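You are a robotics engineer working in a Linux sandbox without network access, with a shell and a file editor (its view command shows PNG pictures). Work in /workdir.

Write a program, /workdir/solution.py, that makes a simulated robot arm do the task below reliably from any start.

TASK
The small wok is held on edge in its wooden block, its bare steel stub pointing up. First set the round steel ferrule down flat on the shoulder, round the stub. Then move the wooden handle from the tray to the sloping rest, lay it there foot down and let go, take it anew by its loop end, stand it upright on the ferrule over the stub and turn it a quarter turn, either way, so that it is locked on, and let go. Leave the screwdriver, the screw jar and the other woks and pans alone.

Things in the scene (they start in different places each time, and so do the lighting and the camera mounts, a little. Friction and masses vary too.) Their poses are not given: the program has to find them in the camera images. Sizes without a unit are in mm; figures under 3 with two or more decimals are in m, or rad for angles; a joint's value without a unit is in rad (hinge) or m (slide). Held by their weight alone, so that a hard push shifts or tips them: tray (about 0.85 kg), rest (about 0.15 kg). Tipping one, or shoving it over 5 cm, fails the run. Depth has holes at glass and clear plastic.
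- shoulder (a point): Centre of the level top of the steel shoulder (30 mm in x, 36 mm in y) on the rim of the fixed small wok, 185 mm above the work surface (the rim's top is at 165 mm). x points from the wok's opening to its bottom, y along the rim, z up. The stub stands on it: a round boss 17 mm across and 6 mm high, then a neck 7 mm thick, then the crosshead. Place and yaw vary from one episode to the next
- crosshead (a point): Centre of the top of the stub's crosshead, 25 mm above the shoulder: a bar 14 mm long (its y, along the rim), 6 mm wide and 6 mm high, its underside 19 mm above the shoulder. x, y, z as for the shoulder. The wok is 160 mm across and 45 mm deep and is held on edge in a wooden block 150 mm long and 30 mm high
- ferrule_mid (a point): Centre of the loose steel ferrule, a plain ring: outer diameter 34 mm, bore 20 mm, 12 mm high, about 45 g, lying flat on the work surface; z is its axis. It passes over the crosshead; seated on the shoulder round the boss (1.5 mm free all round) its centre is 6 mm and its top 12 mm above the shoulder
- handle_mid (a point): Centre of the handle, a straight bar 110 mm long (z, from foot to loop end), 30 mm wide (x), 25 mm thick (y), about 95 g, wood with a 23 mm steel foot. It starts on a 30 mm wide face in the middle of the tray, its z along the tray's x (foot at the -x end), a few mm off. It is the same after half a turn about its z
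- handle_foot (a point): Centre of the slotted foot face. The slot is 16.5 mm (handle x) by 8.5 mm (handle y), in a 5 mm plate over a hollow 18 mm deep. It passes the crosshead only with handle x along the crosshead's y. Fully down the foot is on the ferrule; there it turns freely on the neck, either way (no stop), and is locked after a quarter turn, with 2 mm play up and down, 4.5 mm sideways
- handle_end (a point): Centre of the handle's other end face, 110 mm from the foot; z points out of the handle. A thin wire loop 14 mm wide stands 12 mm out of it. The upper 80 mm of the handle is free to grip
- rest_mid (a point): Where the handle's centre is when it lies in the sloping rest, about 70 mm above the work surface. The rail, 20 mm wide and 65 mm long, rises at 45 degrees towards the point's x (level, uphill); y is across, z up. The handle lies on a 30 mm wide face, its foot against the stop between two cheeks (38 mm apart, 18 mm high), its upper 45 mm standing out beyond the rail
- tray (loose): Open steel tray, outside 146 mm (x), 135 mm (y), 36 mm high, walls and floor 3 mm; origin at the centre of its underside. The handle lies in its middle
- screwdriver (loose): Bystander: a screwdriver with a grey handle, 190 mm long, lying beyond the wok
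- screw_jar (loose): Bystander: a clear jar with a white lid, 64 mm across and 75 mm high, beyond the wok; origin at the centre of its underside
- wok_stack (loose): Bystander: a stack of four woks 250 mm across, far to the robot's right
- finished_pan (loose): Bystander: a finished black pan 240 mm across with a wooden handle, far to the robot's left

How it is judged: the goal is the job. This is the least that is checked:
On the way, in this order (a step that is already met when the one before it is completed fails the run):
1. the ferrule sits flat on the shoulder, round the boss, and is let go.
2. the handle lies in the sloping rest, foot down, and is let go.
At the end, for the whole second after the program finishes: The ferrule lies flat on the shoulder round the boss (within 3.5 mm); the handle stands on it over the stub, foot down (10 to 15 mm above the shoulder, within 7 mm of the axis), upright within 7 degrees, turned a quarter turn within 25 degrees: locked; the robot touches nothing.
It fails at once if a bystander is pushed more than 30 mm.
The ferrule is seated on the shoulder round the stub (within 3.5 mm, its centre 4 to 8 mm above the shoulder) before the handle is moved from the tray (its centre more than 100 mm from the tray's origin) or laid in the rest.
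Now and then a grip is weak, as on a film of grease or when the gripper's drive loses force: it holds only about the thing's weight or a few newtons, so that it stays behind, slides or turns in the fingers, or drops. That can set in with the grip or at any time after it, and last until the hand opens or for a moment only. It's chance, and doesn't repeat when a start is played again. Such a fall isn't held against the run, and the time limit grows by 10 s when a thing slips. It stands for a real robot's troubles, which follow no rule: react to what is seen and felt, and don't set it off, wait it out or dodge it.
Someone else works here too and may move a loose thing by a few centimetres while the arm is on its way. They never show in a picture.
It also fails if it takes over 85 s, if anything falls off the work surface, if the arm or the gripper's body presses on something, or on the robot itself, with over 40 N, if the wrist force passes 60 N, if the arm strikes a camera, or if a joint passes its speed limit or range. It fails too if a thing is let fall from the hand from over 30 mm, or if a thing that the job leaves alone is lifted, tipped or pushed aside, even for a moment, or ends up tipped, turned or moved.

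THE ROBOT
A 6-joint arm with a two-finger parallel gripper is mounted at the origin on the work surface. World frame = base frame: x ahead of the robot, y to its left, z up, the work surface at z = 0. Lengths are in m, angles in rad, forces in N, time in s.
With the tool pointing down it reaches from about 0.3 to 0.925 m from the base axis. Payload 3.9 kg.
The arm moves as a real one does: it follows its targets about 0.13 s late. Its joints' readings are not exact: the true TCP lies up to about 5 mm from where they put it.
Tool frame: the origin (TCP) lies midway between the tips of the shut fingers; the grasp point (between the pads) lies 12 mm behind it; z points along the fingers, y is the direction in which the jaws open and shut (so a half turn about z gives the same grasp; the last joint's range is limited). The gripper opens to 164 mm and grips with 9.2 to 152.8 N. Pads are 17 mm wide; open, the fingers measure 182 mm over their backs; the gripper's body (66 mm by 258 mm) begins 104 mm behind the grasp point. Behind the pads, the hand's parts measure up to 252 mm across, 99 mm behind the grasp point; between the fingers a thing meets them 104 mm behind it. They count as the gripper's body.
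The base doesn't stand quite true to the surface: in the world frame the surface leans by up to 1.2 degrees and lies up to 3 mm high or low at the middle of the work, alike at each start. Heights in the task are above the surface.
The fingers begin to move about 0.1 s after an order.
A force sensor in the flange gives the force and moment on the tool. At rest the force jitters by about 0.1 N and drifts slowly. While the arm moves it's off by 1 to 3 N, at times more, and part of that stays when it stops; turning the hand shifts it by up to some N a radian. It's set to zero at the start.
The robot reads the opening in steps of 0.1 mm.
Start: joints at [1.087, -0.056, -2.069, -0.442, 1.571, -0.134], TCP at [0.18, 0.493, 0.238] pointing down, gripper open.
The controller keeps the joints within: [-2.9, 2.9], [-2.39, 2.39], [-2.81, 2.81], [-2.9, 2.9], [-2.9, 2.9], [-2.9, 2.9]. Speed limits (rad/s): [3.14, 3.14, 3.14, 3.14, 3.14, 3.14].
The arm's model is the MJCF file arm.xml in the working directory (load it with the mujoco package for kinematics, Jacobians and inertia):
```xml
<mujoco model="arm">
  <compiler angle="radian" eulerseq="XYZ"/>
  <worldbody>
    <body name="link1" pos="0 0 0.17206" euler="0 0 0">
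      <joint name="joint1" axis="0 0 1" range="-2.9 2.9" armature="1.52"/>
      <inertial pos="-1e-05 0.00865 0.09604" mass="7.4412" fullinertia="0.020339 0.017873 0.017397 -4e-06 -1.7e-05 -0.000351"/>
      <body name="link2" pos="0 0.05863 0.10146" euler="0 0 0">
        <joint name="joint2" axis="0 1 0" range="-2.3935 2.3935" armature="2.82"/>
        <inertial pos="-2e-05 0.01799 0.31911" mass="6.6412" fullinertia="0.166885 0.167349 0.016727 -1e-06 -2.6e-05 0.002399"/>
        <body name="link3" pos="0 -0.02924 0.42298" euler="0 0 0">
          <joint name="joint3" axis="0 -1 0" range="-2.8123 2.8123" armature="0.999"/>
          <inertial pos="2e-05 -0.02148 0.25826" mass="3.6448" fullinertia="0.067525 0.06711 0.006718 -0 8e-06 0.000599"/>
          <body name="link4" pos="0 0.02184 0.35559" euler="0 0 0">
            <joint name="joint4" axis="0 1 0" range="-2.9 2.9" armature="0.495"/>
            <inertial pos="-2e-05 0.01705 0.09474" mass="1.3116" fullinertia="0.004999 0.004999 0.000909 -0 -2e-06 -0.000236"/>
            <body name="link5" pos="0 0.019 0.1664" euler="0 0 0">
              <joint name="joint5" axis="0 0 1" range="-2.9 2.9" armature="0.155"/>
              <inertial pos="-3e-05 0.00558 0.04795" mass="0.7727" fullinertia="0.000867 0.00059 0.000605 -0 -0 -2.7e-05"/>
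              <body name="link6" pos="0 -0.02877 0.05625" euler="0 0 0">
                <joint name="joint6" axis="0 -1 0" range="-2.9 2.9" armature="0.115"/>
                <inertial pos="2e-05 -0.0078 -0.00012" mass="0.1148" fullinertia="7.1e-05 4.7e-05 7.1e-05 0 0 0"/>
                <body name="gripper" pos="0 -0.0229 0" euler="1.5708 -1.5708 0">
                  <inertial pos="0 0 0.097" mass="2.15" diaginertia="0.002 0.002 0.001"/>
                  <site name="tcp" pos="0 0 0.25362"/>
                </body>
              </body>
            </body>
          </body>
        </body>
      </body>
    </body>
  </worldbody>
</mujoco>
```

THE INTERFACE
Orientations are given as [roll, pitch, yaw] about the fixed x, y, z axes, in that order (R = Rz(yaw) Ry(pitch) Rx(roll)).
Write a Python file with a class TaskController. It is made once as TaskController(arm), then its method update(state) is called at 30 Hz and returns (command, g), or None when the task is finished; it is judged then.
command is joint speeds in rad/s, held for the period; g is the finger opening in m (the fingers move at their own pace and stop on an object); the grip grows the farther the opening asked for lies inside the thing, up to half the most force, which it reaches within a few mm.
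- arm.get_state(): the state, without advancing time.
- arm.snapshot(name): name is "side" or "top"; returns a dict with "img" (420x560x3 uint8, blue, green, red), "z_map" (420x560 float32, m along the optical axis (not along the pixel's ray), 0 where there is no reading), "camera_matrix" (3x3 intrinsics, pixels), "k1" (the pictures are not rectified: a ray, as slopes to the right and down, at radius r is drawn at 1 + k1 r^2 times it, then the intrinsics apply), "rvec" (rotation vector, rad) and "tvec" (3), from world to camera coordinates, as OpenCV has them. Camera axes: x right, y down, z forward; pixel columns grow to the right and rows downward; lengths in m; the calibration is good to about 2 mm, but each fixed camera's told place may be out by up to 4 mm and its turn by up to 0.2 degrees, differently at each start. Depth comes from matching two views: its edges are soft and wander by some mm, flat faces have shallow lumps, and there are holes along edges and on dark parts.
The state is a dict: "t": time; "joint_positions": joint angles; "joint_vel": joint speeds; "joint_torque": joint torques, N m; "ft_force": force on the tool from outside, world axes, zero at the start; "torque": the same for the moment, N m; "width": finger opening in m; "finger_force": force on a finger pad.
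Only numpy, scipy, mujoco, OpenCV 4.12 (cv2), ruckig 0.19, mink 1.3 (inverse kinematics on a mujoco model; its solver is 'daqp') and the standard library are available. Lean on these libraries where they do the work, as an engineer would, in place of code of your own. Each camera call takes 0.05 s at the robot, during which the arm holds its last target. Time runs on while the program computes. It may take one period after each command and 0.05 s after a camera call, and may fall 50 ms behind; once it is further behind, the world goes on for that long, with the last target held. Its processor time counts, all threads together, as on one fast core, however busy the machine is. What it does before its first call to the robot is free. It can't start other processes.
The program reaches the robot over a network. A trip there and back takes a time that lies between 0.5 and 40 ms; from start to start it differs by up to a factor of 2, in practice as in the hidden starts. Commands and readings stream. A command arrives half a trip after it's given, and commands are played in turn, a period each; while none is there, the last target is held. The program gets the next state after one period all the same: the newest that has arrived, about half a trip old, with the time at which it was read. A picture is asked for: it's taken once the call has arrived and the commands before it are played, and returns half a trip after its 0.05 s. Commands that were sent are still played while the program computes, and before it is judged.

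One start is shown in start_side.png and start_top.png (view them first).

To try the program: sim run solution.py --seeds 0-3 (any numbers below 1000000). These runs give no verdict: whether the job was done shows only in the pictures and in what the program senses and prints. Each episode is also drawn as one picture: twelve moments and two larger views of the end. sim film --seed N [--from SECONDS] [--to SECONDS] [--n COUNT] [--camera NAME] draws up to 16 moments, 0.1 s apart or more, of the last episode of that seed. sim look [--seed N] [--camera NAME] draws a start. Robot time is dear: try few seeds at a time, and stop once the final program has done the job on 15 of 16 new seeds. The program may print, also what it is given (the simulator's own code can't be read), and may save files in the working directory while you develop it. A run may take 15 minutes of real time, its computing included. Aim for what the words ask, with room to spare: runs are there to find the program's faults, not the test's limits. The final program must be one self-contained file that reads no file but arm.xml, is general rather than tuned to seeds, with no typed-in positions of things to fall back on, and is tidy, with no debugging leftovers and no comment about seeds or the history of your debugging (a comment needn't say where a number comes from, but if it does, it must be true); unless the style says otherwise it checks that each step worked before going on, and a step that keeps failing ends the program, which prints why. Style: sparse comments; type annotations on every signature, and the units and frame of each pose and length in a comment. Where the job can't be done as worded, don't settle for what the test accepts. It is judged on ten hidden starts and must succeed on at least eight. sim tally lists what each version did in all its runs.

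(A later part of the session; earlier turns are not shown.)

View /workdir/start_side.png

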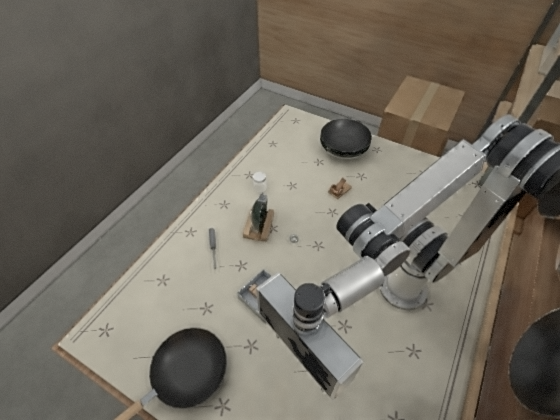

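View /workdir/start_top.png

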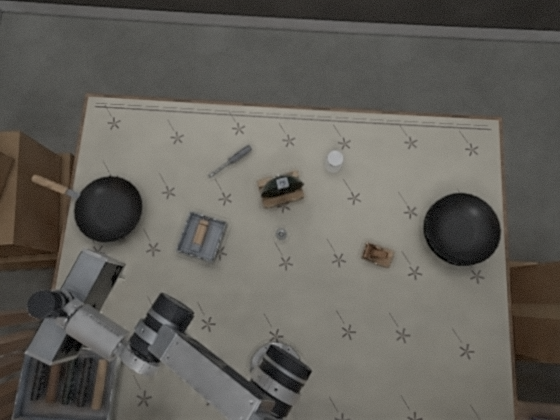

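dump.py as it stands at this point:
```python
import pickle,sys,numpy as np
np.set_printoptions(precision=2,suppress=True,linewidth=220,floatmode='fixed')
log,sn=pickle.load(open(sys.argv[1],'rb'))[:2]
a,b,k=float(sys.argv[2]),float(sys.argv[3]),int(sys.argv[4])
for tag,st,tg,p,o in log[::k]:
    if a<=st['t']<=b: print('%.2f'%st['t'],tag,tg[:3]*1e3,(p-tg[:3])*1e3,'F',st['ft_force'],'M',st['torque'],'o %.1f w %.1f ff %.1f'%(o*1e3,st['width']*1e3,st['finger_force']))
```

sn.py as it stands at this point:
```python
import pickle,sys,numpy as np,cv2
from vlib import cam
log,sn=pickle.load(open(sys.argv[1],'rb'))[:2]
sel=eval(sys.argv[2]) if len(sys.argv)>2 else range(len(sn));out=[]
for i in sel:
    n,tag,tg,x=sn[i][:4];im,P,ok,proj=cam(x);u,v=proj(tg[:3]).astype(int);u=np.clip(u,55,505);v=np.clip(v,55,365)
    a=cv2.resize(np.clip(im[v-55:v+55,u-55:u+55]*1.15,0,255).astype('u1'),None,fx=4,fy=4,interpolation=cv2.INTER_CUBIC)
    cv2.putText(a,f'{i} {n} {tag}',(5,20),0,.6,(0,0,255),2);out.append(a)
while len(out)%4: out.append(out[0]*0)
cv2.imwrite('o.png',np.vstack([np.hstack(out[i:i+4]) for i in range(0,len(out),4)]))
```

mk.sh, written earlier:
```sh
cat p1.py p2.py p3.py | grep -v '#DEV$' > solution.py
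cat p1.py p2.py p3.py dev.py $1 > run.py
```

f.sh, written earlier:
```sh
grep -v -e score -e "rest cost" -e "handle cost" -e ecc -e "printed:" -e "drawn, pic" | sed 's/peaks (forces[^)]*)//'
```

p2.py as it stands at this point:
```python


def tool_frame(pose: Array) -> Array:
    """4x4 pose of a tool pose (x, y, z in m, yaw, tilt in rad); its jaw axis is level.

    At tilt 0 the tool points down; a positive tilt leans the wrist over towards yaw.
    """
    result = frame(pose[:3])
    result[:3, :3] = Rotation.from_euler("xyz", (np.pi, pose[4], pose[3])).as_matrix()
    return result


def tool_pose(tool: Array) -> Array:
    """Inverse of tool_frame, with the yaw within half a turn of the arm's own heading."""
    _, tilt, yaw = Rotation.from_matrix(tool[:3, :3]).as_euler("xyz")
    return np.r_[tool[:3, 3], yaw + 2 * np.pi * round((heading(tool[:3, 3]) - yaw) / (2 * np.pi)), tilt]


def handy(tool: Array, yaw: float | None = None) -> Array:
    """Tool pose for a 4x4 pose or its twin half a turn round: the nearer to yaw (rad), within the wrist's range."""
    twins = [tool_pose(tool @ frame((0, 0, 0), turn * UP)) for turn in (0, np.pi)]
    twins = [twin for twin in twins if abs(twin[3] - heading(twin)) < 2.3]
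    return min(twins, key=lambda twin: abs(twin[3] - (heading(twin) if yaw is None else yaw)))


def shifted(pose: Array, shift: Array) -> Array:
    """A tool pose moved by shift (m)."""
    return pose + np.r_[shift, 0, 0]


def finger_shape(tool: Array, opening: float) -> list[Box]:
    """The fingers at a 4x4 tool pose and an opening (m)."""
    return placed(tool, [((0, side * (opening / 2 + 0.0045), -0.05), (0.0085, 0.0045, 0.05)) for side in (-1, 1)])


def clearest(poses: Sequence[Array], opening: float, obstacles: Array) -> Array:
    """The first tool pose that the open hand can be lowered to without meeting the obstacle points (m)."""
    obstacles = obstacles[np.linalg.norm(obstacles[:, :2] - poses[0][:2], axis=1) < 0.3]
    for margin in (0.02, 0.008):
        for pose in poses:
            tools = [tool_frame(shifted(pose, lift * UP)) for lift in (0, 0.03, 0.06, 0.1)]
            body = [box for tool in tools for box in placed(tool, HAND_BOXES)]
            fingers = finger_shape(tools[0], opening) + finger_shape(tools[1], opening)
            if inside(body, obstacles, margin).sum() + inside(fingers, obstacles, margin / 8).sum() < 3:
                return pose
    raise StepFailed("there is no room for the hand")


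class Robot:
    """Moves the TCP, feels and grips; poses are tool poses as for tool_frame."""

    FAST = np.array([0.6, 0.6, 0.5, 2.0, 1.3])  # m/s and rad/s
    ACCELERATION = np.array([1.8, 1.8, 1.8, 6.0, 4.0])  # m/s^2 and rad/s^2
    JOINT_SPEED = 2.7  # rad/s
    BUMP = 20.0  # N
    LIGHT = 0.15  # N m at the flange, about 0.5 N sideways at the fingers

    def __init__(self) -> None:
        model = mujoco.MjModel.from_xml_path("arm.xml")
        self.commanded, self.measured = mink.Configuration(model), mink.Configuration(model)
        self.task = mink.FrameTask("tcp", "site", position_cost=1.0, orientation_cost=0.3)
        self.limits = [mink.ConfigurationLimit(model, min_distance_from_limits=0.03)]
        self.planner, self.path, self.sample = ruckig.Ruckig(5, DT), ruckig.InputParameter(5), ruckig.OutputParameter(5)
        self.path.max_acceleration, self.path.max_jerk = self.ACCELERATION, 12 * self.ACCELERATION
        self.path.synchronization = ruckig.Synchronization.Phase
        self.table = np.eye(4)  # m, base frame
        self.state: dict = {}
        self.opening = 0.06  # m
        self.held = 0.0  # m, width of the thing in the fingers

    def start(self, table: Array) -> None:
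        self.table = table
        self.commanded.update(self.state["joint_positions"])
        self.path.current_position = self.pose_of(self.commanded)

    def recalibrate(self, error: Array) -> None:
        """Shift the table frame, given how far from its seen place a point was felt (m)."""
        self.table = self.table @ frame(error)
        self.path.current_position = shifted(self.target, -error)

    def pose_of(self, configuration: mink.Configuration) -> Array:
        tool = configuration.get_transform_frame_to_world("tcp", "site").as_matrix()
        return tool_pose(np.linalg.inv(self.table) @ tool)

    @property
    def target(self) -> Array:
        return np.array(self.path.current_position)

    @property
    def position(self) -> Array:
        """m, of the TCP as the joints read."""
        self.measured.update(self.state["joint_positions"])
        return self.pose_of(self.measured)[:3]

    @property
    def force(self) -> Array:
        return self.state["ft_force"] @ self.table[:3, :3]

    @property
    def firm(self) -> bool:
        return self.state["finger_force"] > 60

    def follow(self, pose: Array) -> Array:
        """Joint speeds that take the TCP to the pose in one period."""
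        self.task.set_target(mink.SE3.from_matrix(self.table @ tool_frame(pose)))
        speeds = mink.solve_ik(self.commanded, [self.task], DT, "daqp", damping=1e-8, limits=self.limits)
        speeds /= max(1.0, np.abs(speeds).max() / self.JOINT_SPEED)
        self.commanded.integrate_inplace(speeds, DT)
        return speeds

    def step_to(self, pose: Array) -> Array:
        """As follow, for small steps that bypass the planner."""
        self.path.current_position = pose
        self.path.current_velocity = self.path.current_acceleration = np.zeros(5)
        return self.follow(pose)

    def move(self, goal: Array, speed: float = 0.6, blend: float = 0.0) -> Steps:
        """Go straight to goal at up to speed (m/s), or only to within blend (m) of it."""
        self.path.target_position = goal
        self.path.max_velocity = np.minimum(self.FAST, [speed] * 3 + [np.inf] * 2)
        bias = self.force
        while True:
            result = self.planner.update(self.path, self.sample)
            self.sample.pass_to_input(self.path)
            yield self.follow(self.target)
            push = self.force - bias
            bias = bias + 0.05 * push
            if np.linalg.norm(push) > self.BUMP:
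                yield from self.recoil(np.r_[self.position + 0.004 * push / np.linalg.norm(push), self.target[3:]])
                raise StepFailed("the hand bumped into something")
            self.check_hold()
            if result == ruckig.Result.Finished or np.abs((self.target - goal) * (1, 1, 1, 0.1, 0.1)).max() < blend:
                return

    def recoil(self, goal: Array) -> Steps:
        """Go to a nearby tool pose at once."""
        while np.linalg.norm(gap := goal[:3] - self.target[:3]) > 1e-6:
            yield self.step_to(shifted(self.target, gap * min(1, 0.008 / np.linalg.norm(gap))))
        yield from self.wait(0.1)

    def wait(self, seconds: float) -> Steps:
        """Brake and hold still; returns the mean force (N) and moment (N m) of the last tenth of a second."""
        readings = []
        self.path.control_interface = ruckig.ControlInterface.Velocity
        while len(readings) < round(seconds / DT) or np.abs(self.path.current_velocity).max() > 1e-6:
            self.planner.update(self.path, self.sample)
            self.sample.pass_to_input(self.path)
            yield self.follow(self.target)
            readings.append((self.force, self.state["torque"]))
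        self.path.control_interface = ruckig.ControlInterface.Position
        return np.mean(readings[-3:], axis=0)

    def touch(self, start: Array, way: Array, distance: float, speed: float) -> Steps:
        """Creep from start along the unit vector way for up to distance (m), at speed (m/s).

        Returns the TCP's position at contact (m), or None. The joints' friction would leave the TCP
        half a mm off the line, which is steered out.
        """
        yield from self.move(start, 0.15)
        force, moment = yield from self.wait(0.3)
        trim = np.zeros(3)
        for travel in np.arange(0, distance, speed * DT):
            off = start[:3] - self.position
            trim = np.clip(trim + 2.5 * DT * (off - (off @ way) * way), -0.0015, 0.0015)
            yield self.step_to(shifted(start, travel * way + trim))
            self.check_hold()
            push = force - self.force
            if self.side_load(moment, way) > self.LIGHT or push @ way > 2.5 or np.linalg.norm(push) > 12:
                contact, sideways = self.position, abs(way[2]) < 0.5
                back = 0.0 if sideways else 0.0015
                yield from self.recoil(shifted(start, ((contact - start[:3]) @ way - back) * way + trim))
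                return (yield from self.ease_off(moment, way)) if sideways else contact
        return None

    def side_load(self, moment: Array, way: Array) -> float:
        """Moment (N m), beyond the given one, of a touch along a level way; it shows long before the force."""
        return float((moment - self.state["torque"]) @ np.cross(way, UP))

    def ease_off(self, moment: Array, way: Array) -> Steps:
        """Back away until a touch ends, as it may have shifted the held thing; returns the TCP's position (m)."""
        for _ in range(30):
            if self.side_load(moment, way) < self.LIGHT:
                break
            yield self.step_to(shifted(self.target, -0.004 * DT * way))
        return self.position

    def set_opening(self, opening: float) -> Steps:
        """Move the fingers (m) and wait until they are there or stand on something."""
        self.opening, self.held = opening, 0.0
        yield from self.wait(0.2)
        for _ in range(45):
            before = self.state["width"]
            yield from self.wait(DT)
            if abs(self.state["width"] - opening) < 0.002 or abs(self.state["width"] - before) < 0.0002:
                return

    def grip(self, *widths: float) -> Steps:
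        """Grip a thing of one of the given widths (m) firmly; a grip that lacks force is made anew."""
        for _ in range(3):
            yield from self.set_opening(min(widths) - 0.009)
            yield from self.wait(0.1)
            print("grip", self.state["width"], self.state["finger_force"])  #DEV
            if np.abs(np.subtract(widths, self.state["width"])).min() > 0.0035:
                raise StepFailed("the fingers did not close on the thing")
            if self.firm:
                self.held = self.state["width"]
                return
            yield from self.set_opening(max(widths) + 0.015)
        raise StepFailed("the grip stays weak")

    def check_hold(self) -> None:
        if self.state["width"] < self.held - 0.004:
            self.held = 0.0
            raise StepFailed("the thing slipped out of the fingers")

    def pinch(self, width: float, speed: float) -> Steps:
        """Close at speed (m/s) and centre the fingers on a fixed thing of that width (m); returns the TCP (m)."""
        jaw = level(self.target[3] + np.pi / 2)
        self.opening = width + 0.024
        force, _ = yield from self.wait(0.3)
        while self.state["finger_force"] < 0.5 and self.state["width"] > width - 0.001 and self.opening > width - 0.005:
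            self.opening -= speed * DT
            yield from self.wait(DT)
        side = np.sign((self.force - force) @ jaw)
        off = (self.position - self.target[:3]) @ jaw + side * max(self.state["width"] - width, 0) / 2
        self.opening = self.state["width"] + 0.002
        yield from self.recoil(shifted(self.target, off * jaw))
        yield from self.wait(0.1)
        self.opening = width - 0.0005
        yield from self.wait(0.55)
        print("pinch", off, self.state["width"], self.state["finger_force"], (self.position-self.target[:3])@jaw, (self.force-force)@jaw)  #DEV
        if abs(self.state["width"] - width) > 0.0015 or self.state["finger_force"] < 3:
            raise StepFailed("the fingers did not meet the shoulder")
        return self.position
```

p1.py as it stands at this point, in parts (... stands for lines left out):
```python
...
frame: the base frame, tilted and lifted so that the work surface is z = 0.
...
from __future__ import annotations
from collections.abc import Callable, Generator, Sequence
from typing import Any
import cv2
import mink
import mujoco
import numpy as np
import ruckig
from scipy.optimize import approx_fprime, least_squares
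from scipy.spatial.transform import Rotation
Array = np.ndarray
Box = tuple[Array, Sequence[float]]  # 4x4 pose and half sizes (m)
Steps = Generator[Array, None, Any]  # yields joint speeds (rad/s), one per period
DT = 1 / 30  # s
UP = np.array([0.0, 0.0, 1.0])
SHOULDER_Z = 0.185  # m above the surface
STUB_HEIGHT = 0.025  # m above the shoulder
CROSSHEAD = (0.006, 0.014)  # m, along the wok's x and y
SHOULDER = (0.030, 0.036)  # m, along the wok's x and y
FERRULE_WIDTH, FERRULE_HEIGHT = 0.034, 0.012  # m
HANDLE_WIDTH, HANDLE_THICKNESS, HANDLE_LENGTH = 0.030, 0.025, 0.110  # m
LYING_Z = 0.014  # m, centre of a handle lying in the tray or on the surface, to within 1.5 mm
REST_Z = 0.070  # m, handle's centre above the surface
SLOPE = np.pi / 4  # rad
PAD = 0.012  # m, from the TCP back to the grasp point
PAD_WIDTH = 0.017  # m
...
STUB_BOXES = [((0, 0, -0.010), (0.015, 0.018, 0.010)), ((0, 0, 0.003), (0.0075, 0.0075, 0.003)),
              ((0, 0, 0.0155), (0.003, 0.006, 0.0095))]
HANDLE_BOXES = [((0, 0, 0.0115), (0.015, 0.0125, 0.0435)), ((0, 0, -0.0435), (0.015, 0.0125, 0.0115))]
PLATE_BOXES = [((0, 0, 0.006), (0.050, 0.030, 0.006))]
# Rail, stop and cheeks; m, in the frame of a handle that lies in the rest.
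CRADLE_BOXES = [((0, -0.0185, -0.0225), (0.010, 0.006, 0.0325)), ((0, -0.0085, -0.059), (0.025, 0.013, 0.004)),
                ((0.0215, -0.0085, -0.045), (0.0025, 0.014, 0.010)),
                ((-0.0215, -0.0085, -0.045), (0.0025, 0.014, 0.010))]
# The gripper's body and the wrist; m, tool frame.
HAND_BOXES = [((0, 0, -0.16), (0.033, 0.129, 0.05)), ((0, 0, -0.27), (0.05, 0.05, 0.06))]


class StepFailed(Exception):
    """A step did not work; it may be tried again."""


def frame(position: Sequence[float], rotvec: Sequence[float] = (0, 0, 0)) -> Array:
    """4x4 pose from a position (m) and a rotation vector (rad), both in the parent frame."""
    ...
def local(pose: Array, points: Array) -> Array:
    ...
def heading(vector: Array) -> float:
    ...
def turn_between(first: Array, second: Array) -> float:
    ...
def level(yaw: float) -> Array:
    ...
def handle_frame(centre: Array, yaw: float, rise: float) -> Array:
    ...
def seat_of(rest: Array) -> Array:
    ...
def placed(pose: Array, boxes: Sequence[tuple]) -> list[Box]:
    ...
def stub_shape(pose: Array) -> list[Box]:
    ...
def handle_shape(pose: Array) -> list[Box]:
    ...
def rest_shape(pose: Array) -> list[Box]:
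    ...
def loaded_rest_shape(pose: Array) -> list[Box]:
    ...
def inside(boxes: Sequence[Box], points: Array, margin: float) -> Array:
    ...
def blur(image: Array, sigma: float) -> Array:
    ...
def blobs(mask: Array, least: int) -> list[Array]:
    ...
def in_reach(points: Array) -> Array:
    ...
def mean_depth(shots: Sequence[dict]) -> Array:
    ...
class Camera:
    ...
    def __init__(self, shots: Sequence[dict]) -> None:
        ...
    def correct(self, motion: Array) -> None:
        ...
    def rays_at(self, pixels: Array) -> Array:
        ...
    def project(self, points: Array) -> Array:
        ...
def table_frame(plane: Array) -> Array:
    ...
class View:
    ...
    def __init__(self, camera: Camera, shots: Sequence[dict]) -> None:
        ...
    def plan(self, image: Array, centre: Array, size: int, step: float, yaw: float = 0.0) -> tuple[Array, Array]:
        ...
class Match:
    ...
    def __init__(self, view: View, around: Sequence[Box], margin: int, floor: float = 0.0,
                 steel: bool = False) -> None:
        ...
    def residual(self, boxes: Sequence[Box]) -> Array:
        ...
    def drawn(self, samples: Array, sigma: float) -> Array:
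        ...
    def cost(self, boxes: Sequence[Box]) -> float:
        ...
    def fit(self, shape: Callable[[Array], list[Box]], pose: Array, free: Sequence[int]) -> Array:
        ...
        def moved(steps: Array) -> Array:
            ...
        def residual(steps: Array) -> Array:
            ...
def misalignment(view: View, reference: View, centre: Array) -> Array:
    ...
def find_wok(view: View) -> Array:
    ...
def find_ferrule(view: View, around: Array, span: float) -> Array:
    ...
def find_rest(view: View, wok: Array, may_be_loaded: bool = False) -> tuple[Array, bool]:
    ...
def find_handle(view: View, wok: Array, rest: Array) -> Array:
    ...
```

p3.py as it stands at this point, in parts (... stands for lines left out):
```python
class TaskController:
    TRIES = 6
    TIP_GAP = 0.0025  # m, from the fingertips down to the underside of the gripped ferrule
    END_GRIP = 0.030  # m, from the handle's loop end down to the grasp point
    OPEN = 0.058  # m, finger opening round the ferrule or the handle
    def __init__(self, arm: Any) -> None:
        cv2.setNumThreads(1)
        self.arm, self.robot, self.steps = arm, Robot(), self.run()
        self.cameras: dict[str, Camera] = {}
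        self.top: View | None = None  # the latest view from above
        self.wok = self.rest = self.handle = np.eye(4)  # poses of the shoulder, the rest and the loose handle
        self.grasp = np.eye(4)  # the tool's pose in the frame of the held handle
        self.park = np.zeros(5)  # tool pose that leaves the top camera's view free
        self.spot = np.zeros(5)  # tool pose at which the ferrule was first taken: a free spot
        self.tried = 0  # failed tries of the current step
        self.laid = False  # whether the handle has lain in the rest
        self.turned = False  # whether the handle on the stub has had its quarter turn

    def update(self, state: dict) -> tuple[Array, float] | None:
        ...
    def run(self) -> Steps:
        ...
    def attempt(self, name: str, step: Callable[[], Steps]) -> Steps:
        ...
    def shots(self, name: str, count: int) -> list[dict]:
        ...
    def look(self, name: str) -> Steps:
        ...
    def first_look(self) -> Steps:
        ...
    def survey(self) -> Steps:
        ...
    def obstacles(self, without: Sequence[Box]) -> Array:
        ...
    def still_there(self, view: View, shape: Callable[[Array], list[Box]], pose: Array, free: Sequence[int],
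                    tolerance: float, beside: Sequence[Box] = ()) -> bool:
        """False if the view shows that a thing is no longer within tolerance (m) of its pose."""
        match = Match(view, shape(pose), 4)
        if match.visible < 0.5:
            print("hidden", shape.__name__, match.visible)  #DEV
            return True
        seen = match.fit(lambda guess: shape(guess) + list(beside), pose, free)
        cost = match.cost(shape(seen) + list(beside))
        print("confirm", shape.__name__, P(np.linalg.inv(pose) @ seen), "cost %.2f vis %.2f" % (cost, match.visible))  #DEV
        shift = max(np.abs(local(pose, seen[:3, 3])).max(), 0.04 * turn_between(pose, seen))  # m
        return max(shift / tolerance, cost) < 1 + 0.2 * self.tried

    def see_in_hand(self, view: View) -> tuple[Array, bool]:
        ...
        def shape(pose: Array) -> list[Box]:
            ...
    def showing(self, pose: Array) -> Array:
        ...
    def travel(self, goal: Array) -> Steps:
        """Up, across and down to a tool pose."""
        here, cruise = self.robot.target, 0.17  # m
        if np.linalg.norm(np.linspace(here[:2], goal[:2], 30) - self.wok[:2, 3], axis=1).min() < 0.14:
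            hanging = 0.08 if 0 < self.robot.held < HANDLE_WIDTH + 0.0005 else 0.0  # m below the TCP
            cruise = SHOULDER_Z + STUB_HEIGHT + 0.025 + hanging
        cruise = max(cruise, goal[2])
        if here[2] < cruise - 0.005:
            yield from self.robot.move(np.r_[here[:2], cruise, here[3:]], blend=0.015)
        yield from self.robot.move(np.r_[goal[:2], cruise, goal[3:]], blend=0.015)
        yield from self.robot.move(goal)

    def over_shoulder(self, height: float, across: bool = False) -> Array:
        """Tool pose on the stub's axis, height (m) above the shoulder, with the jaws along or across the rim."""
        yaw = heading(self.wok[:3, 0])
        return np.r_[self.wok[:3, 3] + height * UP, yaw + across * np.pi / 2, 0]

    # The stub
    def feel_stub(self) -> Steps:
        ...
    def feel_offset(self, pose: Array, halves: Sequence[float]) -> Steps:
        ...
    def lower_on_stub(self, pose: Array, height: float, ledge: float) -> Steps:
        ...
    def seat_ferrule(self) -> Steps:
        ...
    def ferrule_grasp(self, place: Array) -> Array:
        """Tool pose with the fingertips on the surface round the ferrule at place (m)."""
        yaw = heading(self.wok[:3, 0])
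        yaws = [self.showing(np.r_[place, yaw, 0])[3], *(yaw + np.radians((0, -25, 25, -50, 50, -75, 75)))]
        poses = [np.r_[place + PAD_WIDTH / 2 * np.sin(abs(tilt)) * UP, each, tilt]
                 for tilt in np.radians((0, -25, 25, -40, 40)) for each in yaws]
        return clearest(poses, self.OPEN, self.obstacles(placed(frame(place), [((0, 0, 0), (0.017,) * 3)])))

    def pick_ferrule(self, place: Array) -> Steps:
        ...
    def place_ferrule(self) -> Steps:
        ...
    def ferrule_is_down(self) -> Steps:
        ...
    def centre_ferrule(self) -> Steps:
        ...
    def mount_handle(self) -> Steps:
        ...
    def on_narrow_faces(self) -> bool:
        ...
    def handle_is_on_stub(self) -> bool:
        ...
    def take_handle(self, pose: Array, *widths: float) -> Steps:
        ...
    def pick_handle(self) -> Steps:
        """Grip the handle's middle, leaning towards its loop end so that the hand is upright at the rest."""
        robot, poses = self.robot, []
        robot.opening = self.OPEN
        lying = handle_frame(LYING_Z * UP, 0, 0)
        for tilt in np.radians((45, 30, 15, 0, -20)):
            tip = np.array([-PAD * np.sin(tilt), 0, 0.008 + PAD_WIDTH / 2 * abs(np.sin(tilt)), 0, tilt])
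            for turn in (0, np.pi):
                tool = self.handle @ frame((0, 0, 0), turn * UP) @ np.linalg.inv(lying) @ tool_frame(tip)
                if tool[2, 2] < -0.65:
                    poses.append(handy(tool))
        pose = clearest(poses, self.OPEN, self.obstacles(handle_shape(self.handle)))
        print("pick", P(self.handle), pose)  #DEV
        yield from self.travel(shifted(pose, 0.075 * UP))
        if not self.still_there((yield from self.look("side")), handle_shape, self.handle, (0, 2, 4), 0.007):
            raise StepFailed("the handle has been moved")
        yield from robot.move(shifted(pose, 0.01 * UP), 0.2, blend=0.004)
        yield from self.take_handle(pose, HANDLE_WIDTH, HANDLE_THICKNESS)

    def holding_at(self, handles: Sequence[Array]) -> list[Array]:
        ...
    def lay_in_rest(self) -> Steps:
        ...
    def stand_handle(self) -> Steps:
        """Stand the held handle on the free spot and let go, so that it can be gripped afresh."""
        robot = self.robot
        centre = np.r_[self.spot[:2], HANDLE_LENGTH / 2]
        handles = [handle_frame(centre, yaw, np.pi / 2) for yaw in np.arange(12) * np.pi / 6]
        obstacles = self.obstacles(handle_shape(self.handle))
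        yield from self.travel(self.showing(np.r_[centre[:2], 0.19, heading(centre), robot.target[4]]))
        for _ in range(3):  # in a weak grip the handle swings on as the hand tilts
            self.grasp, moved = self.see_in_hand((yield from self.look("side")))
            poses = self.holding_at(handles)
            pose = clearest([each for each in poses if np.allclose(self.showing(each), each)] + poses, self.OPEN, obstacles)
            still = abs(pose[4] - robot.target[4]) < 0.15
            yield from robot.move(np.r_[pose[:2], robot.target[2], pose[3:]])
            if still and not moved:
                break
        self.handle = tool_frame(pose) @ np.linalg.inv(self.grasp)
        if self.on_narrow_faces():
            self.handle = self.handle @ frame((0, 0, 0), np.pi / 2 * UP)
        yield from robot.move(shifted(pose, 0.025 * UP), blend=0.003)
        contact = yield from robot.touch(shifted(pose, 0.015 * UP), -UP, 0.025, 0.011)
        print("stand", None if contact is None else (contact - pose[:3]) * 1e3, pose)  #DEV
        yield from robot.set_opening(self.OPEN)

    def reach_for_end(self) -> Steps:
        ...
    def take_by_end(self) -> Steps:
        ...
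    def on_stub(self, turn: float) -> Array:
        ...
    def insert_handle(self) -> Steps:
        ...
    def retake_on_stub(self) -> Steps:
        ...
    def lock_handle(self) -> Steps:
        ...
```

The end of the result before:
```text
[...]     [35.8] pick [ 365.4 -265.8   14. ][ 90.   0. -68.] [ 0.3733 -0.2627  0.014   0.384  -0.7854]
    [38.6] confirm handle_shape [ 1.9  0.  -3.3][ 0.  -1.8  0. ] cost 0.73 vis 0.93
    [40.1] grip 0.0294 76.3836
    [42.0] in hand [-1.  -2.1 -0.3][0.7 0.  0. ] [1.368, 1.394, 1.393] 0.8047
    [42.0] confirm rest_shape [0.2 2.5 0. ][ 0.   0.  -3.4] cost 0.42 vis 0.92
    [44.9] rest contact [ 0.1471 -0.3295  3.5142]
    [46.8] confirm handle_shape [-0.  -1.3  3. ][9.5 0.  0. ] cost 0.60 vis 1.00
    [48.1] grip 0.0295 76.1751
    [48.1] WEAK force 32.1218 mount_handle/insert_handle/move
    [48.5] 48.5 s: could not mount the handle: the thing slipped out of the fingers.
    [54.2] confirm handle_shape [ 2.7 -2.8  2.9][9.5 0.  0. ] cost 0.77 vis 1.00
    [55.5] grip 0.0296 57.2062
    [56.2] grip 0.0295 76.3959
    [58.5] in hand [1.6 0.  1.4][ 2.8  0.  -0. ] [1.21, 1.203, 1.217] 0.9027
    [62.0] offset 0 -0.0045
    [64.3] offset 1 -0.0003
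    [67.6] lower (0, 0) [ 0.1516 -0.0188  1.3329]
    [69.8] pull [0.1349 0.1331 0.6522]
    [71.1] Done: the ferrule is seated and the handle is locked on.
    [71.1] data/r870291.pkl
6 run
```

```bash
cd /workdir; grep -A22 "^seed 20:" last.txt | grep -e pinch -e wok; python dump.py data/r248669.pkl 6.5 10.3 4|cut -c1-170; sim film --seed 18 --from 45.9 --to 47.05 --n 4 --camera side; python sn.py data/r248669.pkl "[0,1]"
```

```text
    [0.0] wok [599.2  22.  185. ][0.  0.  1.1] rest [ 426.5 -304.3    0. ][   0.     0.  -127.7] [0.0015 0.0051 0.    ]
    [6.4] pinch 0.0003 0.0296 10.0315 -0.0 17.0382
    [10.2] pinch 0.0009 0.0355 0.7586 0.0001 1.7234
    [15.4] pinch 0.0001 0.0298 11.3513 -0.0002 17.5105
    [19.1] pinch 0.0008 0.0355 1.0594 0.0002 2.6771
    [24.3] pinch 0.0001 0.0298 11.2236 -0.0001 17.5537
    [28.1] pinch 0.0008 0.0355 0.9521 0.0002 2.6413
    [33.2] pinch 0.0001 0.0298 11.1521 -0.0001 17.3849
    [37.0] pinch 0.0008 0.0355 1.0607 0.0002 2.468
    [42.2] pinch 0.0001 0.0298 11.1836 -0.0001 17.6103
    [45.9] pinch 0.0008 0.0355 1.0288 0.0002 1.9236
    [51.1] pinch 0.0001 0.0298 11.5398 -0.0001 17.8006
    [54.9] pinch 0.0008 0.0355 0.9098 0.0002 2.0764
6.58 feel_stub/set_opening/wait [599.21  21.97 176.00] [ 0.25 -0.07  0.46] F [ 1.05 -1.44  4.03] M [-0.04 -0.85 -0.04] o 72.0 w 31.4 ff 1.8
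6.71 feel_stub/set_opening/wait [599.21  21.97 176.00] [ 0.30 -0.07  0.45] F [-2.57 -0.96 -0.15] M [-0.01  0.04 -0.03] o 72.0 w 48.3 ff 0.0
6.84 feel_stub/set_opening/wait [599.21  21.97 176.00] [ 0.31 -0.07  0.47] F [-2.26 -0.89  0.13] M [-0.01  0.02 -0.03] o 72.0 w 67.4 ff 0.0
6.97 feel_stub/move [599.21  21.97 176.00] [ 0.30 -0.07  0.46] F [-2.44 -1.07  0.17] M [-0.01  0.03 -0.03] o 72.0 w 71.7 ff 0.0
7.11 feel_stub/move [599.21  21.97 176.00] [ 0.30 -0.06  0.46] F [-2.32 -0.93 -0.22] M [-0.01  0.02 -0.02] o 72.0 w 71.9 ff 0.0
7.24 feel_stub/move [599.21  21.97 176.00] [ 0.30 -0.07  0.46] F [-1.03 -0.21  0.03] M [-0.01  0.01 -0.00] o 72.0 w 72.0 ff 0.0
7.38 feel_stub/move [599.21  21.97 176.00] [ 0.29 -0.07  0.46] F [-0.66  0.24  0.05] M [-0.00  0.00  0.00] o 72.0 w 72.0 ff 0.0
7.51 feel_stub/move [599.21  21.97 176.00] [ 0.30 -0.07  0.47] F [1.23 0.19 0.70] M [ 0.00 -0.02  0.03] o 72.0 w 72.0 ff 0.0
7.64 feel_stub/move [599.22  21.97 176.00] [ 0.30 -0.07  0.47] F [ 3.40 -0.14 -0.21] M [-0.01 -0.03  0.06] o 72.0 w 72.0 ff 0.0
7.78 feel_stub/move [599.22  21.97 176.00] [ 0.29 -0.07  0.46] F [ 4.65 -0.02  0.64] M [-0.02 -0.06  0.10] o 72.0 w 72.0 ff 0.0
7.91 feel_stub/move [599.22  21.97 176.00] [ 0.29 -0.07  0.46] F [ 6.17 -1.11  0.48] M [-0.03 -0.08  0.12] o 72.0 w 72.0 ff 0.0
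8.04 feel_stub/move [599.22  21.97 176.00] [ 0.30 -0.07  0.46] F [ 7.07 -1.52  0.34] M [-0.03 -0.07  0.14] o 72.0 w 72.0 ff 0.0
8.18 feel_stub/pinch/wait [599.22  21.97 176.00] [ 0.28 -0.07  0.46] F [ 7.54 -2.40  0.15] M [-0.03 -0.09  0.16] o 60.0 w 72.0 ff 0.0
8.31 feel_stub/pinch/wait [599.22  21.97 176.00] [ 0.30 -0.05  0.47] F [ 6.82 -2.74  0.18] M [-0.05 -0.07  0.16] o 60.0 w 66.9 ff 0.0
8.44 feel_stub/pinch/wait [599.22  21.97 176.00] [ 0.30 -0.05  0.46] F [ 6.95 -2.84 -0.05] M [-0.04 -0.08  0.16] o 59.1 w 60.4 ff 0.0
8.57 feel_stub/pinch/wait [599.22  21.97 176.00] [ 0.30 -0.05  0.47] F [ 7.06 -2.82  0.08] M [-0.04 -0.08  0.17] o 55.7 w 59.6 ff 0.0
8.71 feel_stub/pinch/wait [599.22  21.97 176.00] [ 0.29 -0.05  0.46] F [ 7.25 -2.98 -0.01] M [-0.04 -0.08  0.17] o 52.2 w 56.5 ff 0.0
8.84 feel_stub/pinch/wait [599.22  21.97 176.00] [ 0.29 -0.05  0.45] F [ 7.19 -2.87  0.15] M [-0.04 -0.08  0.17] o 48.7 w 53.1 ff 0.0
8.97 feel_stub/pinch/wait [599.22  21.97 176.00] [ 0.29 -0.04  0.45] F [ 7.17 -2.79  0.03] M [-0.04 -0.08  0.16] o 45.3 w 49.6 ff 0.0
9.11 feel_stub/pinch/wait [599.22  21.97 176.00] [ 0.30 -0.04  0.47] F [ 7.06 -2.89 -0.04] M [-0.05 -0.08  0.17] o 41.8 w 46.1 ff 0.0
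9.24 feel_stub/pinch/wait [599.22  21.97 176.00] [ 0.29 -0.05  0.46] F [ 7.33 -2.81  0.03] M [-0.04 -0.08  0.17] o 38.3 w 42.6 ff 0.0
9.38 feel_stub/pinch/wait [599.22  21.97 176.00] [ 0.30 -0.03  0.46] F [ 7.11 -2.73  0.54] M [-0.00 -0.08  0.17] o 34.9 w 39.2 ff 0.2
9.51 pinch/recoil/wait [599.20  22.89 176.00] [ 0.39 -0.08  0.48] F [6.19 1.65 0.33] M [1.16 0.26 0.19] o 39.5 w 35.8 ff 1.9
9.64 feel_stub/pinch/wait [599.20  22.89 176.00] [ 0.43 -0.68  0.58] F [ 7.45 -2.83  0.01] M [-0.06 -0.08  0.17] o 39.5 w 38.8 ff 0.0
9.78 feel_stub/pinch/wait [599.20  22.89 176.00] [ 0.46 -0.55  0.63] F [ 7.28 -2.73  0.05] M [-0.04 -0.07  0.17] o 35.5 w 39.5 ff 0.0
9.91 feel_stub/pinch/wait [599.20  22.89 176.00] [ 0.47 -0.07  0.57] F [ 7.40 -0.30  0.00] M [ 0.64 -0.12  0.16] o 35.5 w 35.9 ff 1.0
10.04 feel_stub/pinch/wait [599.20  22.89 176.00] [0.46 0.12 0.57] F [ 7.52 -1.01  0.25] M [ 0.46 -0.15  0.17] o 35.5 w 35.5 ff 0.8
10.18 feel_stub/pinch/wait [599.20  22.89 176.00] [0.46 0.13 0.57] F [ 7.31 -1.14  0.32] M [ 0.42 -0.14  0.16] o 35.5 w 35.5 ff 0.8
picture: /workdir/pics/part_1_18.png
```

View /workdir/pics/part_1_18.png

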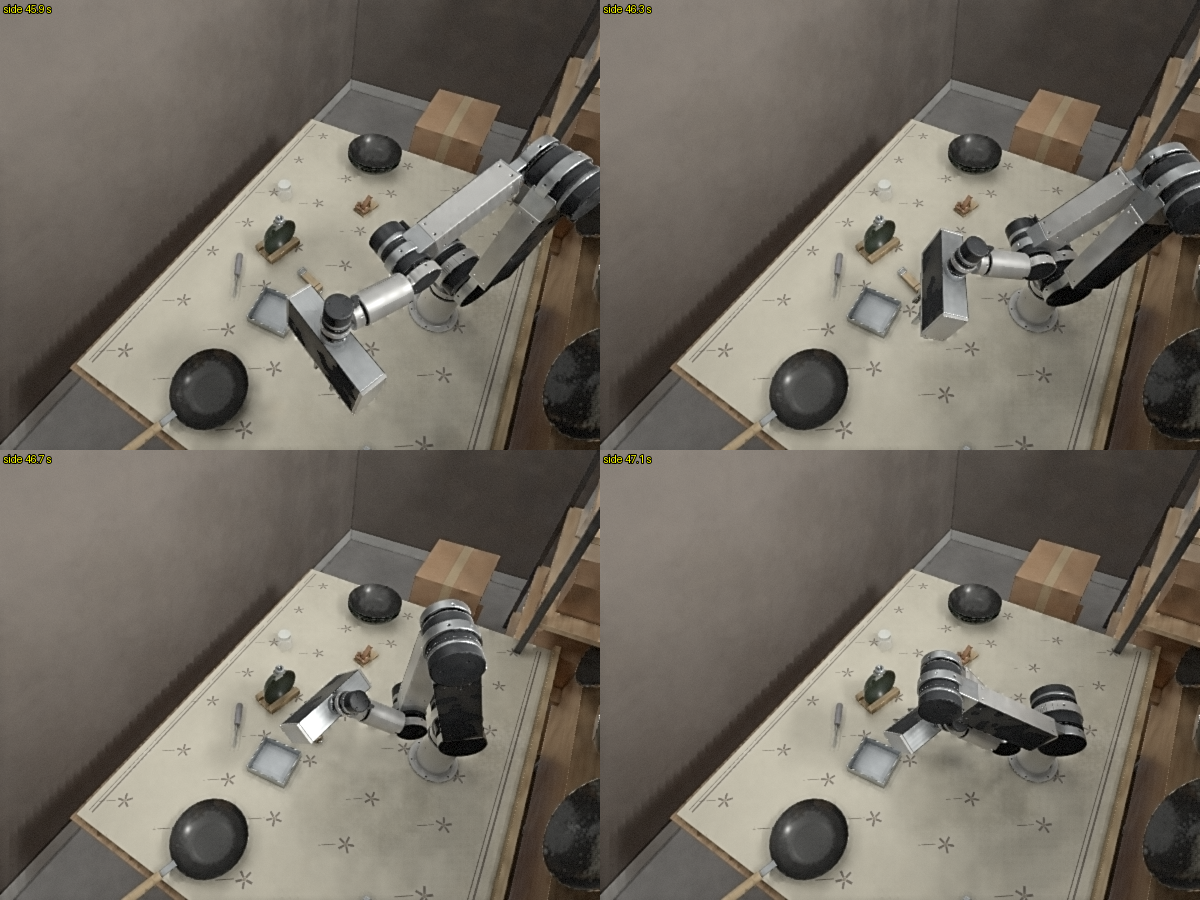

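```bash
cd /workdir; python - <<'E'
s=open('p2.py').read()
i=s.index('def clearest');j=s.index('class Robot')
s=s[:i]+s[j:]
s=s.replace("self.commanded, self.measured = mink.Configuration(model), mink.Configuration(model)","self.commanded, self.measured, self.trial = (mink.Configuration(model) for _ in range(3))")
s=s.replace('''        self.path.current_position = self.pose_of(self.commanded)
''','''        self.path.current_position = self.pose_of(self.commanded)
        self.home = self.commanded.q
''').replace('''        self.state: dict = {}
''','''        self.home = np.zeros(6)  # rad, joints at the start
        self.state: dict = {}
''')
s=s.replace('''    def follow(self, pose: Array) -> Array:
        """Joint speeds that take the TCP to the pose in one period."""
        self.task.set_target(mink.SE3.from_matrix(self.table @ tool_frame(pose)))
        speeds = mink.solve_ik(self.commanded, [self.task], DT, "daqp", damping=1e-8, limits=self.limits)
''','''    def solve(self, configuration: mink.Configuration, pose: Array) -> Array:
        """Joint speeds (rad/s) that take the TCP to the pose in one period."""
        self.task.set_target(mink.SE3.from_matrix(self.table @ tool_frame(pose)))
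        return mink.solve_ik(configuration, [self.task], DT, "daqp", damping=1e-8, limits=self.limits)

    def wrist_at(self, pose: Array) -> list[Box] | None:
        """The fourth link at a tool pose, or None if the arm can't take that pose clear of its base and the surface."""
        self.trial.update(np.r_[heading(pose), self.home[1:5], 0])
        start = self.pose_of(self.trial)
        for part in (0.25, 0.5, 0.75, 1, 1, 1):
            self.trial.integrate_inplace(self.solve(self.trial, start + part * (pose - start)), DT)
        link = np.linalg.inv(self.table) @ self.trial.get_transform_frame_to_world("link4", "body").as_matrix()
        radius, height = np.hypot(*link[:2, 3]), link[2, 3]
        reached = np.abs(self.pose_of(self.trial) - pose).max() < 0.002 and abs(np.sin(self.trial.q[4])) > 0.4
        if not reached or height < 0.19 or radius + (height - 0.2) / 2 < 0.17:
            return None
        return placed(link, LINK_BOXES)

    def clearest(self, poses: Sequence[Array], opening: float, obstacles: Array) -> Array:
        """The first tool pose that the open hand can be lowered to without meeting the obstacle points (m)."""
        for margin in (0.02, 0.008):
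            for pose in poses:
                near = obstacles[np.linalg.norm(obstacles[:, :2] - pose[:2], axis=1) < 0.35]
                tools = [tool_frame(shifted(pose, lift * UP)) for lift in (0, 0.03, 0.06, 0.1)]
                body = [box for tool in tools for box in placed(tool, HAND_BOXES)]
                fingers = finger_shape(tools[0], opening) + finger_shape(tools[1], opening)
                if inside(body, near, margin).sum() + inside(fingers, near, margin / 8).sum() < 3:
                    link = self.wrist_at(pose)
                    if link and inside(link, near, margin).sum() < 3:
                        return pose
        raise StepFailed("there is no room for the hand")

    def follow(self, pose: Array) -> Array:
        speeds = self.solve(self.commanded, pose)
''')
i=s.index('        force, _ = yield from self.wait(0.3)\n        while');j=s.index('        self.opening = self.state["width"] + 0.002')
s=s[:i]+'''        force, _ = yield from self.wait(0.3)
        before = self.position
        while self.state["finger_force"] < 0.5 and self.opening > width - 0.006:
            self.opening -= speed * DT
            yield from self.wait(DT)
        side = np.sign((self.force - force) @ jaw)
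        off = (self.position - before) @ jaw + side * max(self.state["width"] - width, 0) / 2
'''+s[j:]
s=s.replace("self.opening = width - 0.0005","self.opening = width - 0.0013").replace('''abs(self.state["width"] - width) > 0.0015 or self.state["finger_force"] < 3''','''abs(self.state["width"] - width) > 0.002 or self.state["finger_force"] < 5''')
open('p2.py','w').write(s)
s=open('p1.py').read()
s=s.replace("(0.05, 0.05, 0.06))]\n","(0.05, 0.05, 0.06))]\nLINK_BOXES = [((0, 0, 0.1), (0.055, 0.07, 0.16))]  # m, frame of link4\n")
open('p1.py','w').write(s)
s=open('p3.py').read()
s=s.replace("return clearest(","return self.robot.clearest(").replace("pose = clearest(poses","pose = robot.clearest(poses")
s=s.replace('''            pose = clearest([each for each in poses if np.allclose(self.showing(each), each)] + poses, self.OPEN, obstacles)
''','''            in_view = [each for each in poses if np.allclose(self.showing(each), each)]
            pose = robot.clearest(in_view + poses, self.OPEN, obstacles)
''')
s=s.replace('''            yield from robot.move(np.r_[pose[:2], robot.target[2], pose[3:]])
''','''            yield from self.travel(np.r_[pose[:2], robot.target[2], pose[3:]])
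''')
s=s.replace('''        yield from self.travel(self.showing(np.r_[centre[:2], 0.19, heading(centre), robot.target[4]]))
''','''        yield from self.travel(self.showing(np.r_[centre[:2], 0.19, heading(centre), 0]))
''')
i=s.index("        if here[2] < cruise - 0.005");j=s.index("    def over_shoulder")
s=s[:i]+'''        start, end = np.r_[here[:2], max(here[2], cruise), here[3:]], np.r_[goal[:2], cruise, goal[3:]]
        corners = [start, end]
        if (here[4] or goal[4]) and not all(self.robot.wrist_at(pose) for pose in np.linspace(start, end, 5)[1:-1]):
            corners = [start, np.r_[start[:4], 0], np.r_[end[:4], 0], end]  # go across with the hand upright
        for corner in corners:
            if np.abs(corner - self.robot.target).max() > 0.005:
                yield from self.robot.move(corner, blend=0.015)
        yield from self.robot.move(goal)

'''+s[j:]
s=s.replace('''        return max(shift / tolerance, cost) < 1 + 0.2 * self.tried''','''        there = max(shift / tolerance, cost) < 1 + 0.2 * self.alarms
        self.alarms = 0 if there else self.alarms + 1
        return there''')
s=s.replace('''        self.laid = False''','''        self.alarms = 0  # side checks that failed in a row; each makes the next more lenient
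        self.laid = False''',1)
open('p3.py','w').write(s)
E
sh mk.sh; cat > t5.py <<'E'
exec(open('t3.py').read())
r=Robot();r.state={'joint_positions':np.array([1.087,-0.056,-2.069,-0.442,1.571,-0.134])};r.start(np.eye(4))
np.set_printoptions(precision=2)
for f in glob.glob('data/r*.pkl'):
    try:log=pickle.load(open(f,'rb'))[0]
    except Exception: continue
    t=time.time();bad=[(round(l[1]['t'],1),l[0]) for l in log[3::12] if r.wrist_at(l[2]) is None];print(f,bad[:4],(time.time()-t)/len(log)*12)
for rad in(.33,.38,.46,.6,.8):
    print(rad,[''.join('.x'[r.wrist_at(handy(tool_frame(np.array([rad,0,.014,np.radians(y),np.radians(t)])))) is None] for y in range(-180,180,30)) for t in(0,15,30,45)])
print(r.wrist_at(np.array([.4423,.1226,.089,-.2887,-.7854])))
E
OMP_NUM_THREADS=1 python t5.py
```

```text
data/r313221.pkl [] 0.0010338124540663256
data/r172671.pkl [] 0.0010741465638206347
data/r3189.pkl [] 0.0010357726649736733
data/r646168.pkl [] 0.0010874606067349452
data/r248669.pkl [] 0.0010168609522931363
data/r434298.pkl [] 0.0010378468055152793
data/r665450.pkl [] 0.0010250838537179926
data/r839335.pkl [] 0.001032779599754234
data/r870291.pkl [] 0.0010229695227838332
data/r636983.pkl [] 0.001040904573513545
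data/r954098.pkl [] 0.0010685428480044314
data/r740109.pkl [] 0.0010254692760722484
data/r925593.pkl [] 0.0010350627970075075
data/r800263.pkl [] 0.0010250297398843842
data/r500193.pkl [] 0.001067603402785914
data/r247987.pkl [] 0.001033494943875638
data/r146127.pkl [(34.9, 'mount_handle/take_by_end/move')] 0.0010196354180464174
data/r375836.pkl [] 0.0010241915639970227
0.33 ['xxxxxxxxxxxx', 'xxxx.....xxx', 'xxx......xxx', 'xxx.......xx']
0.38 ['............', 'xxx.......xx', 'xxx.......xx', 'xxx.......xx']
0.46 ['............', '............', 'xx.........x', 'xx........xx']
0.6 ['............', '............', 'x..........x', 'xx........xx']
0.8 ['............', '............', 'x..........x', 'xx...xxx..xx']
None
```

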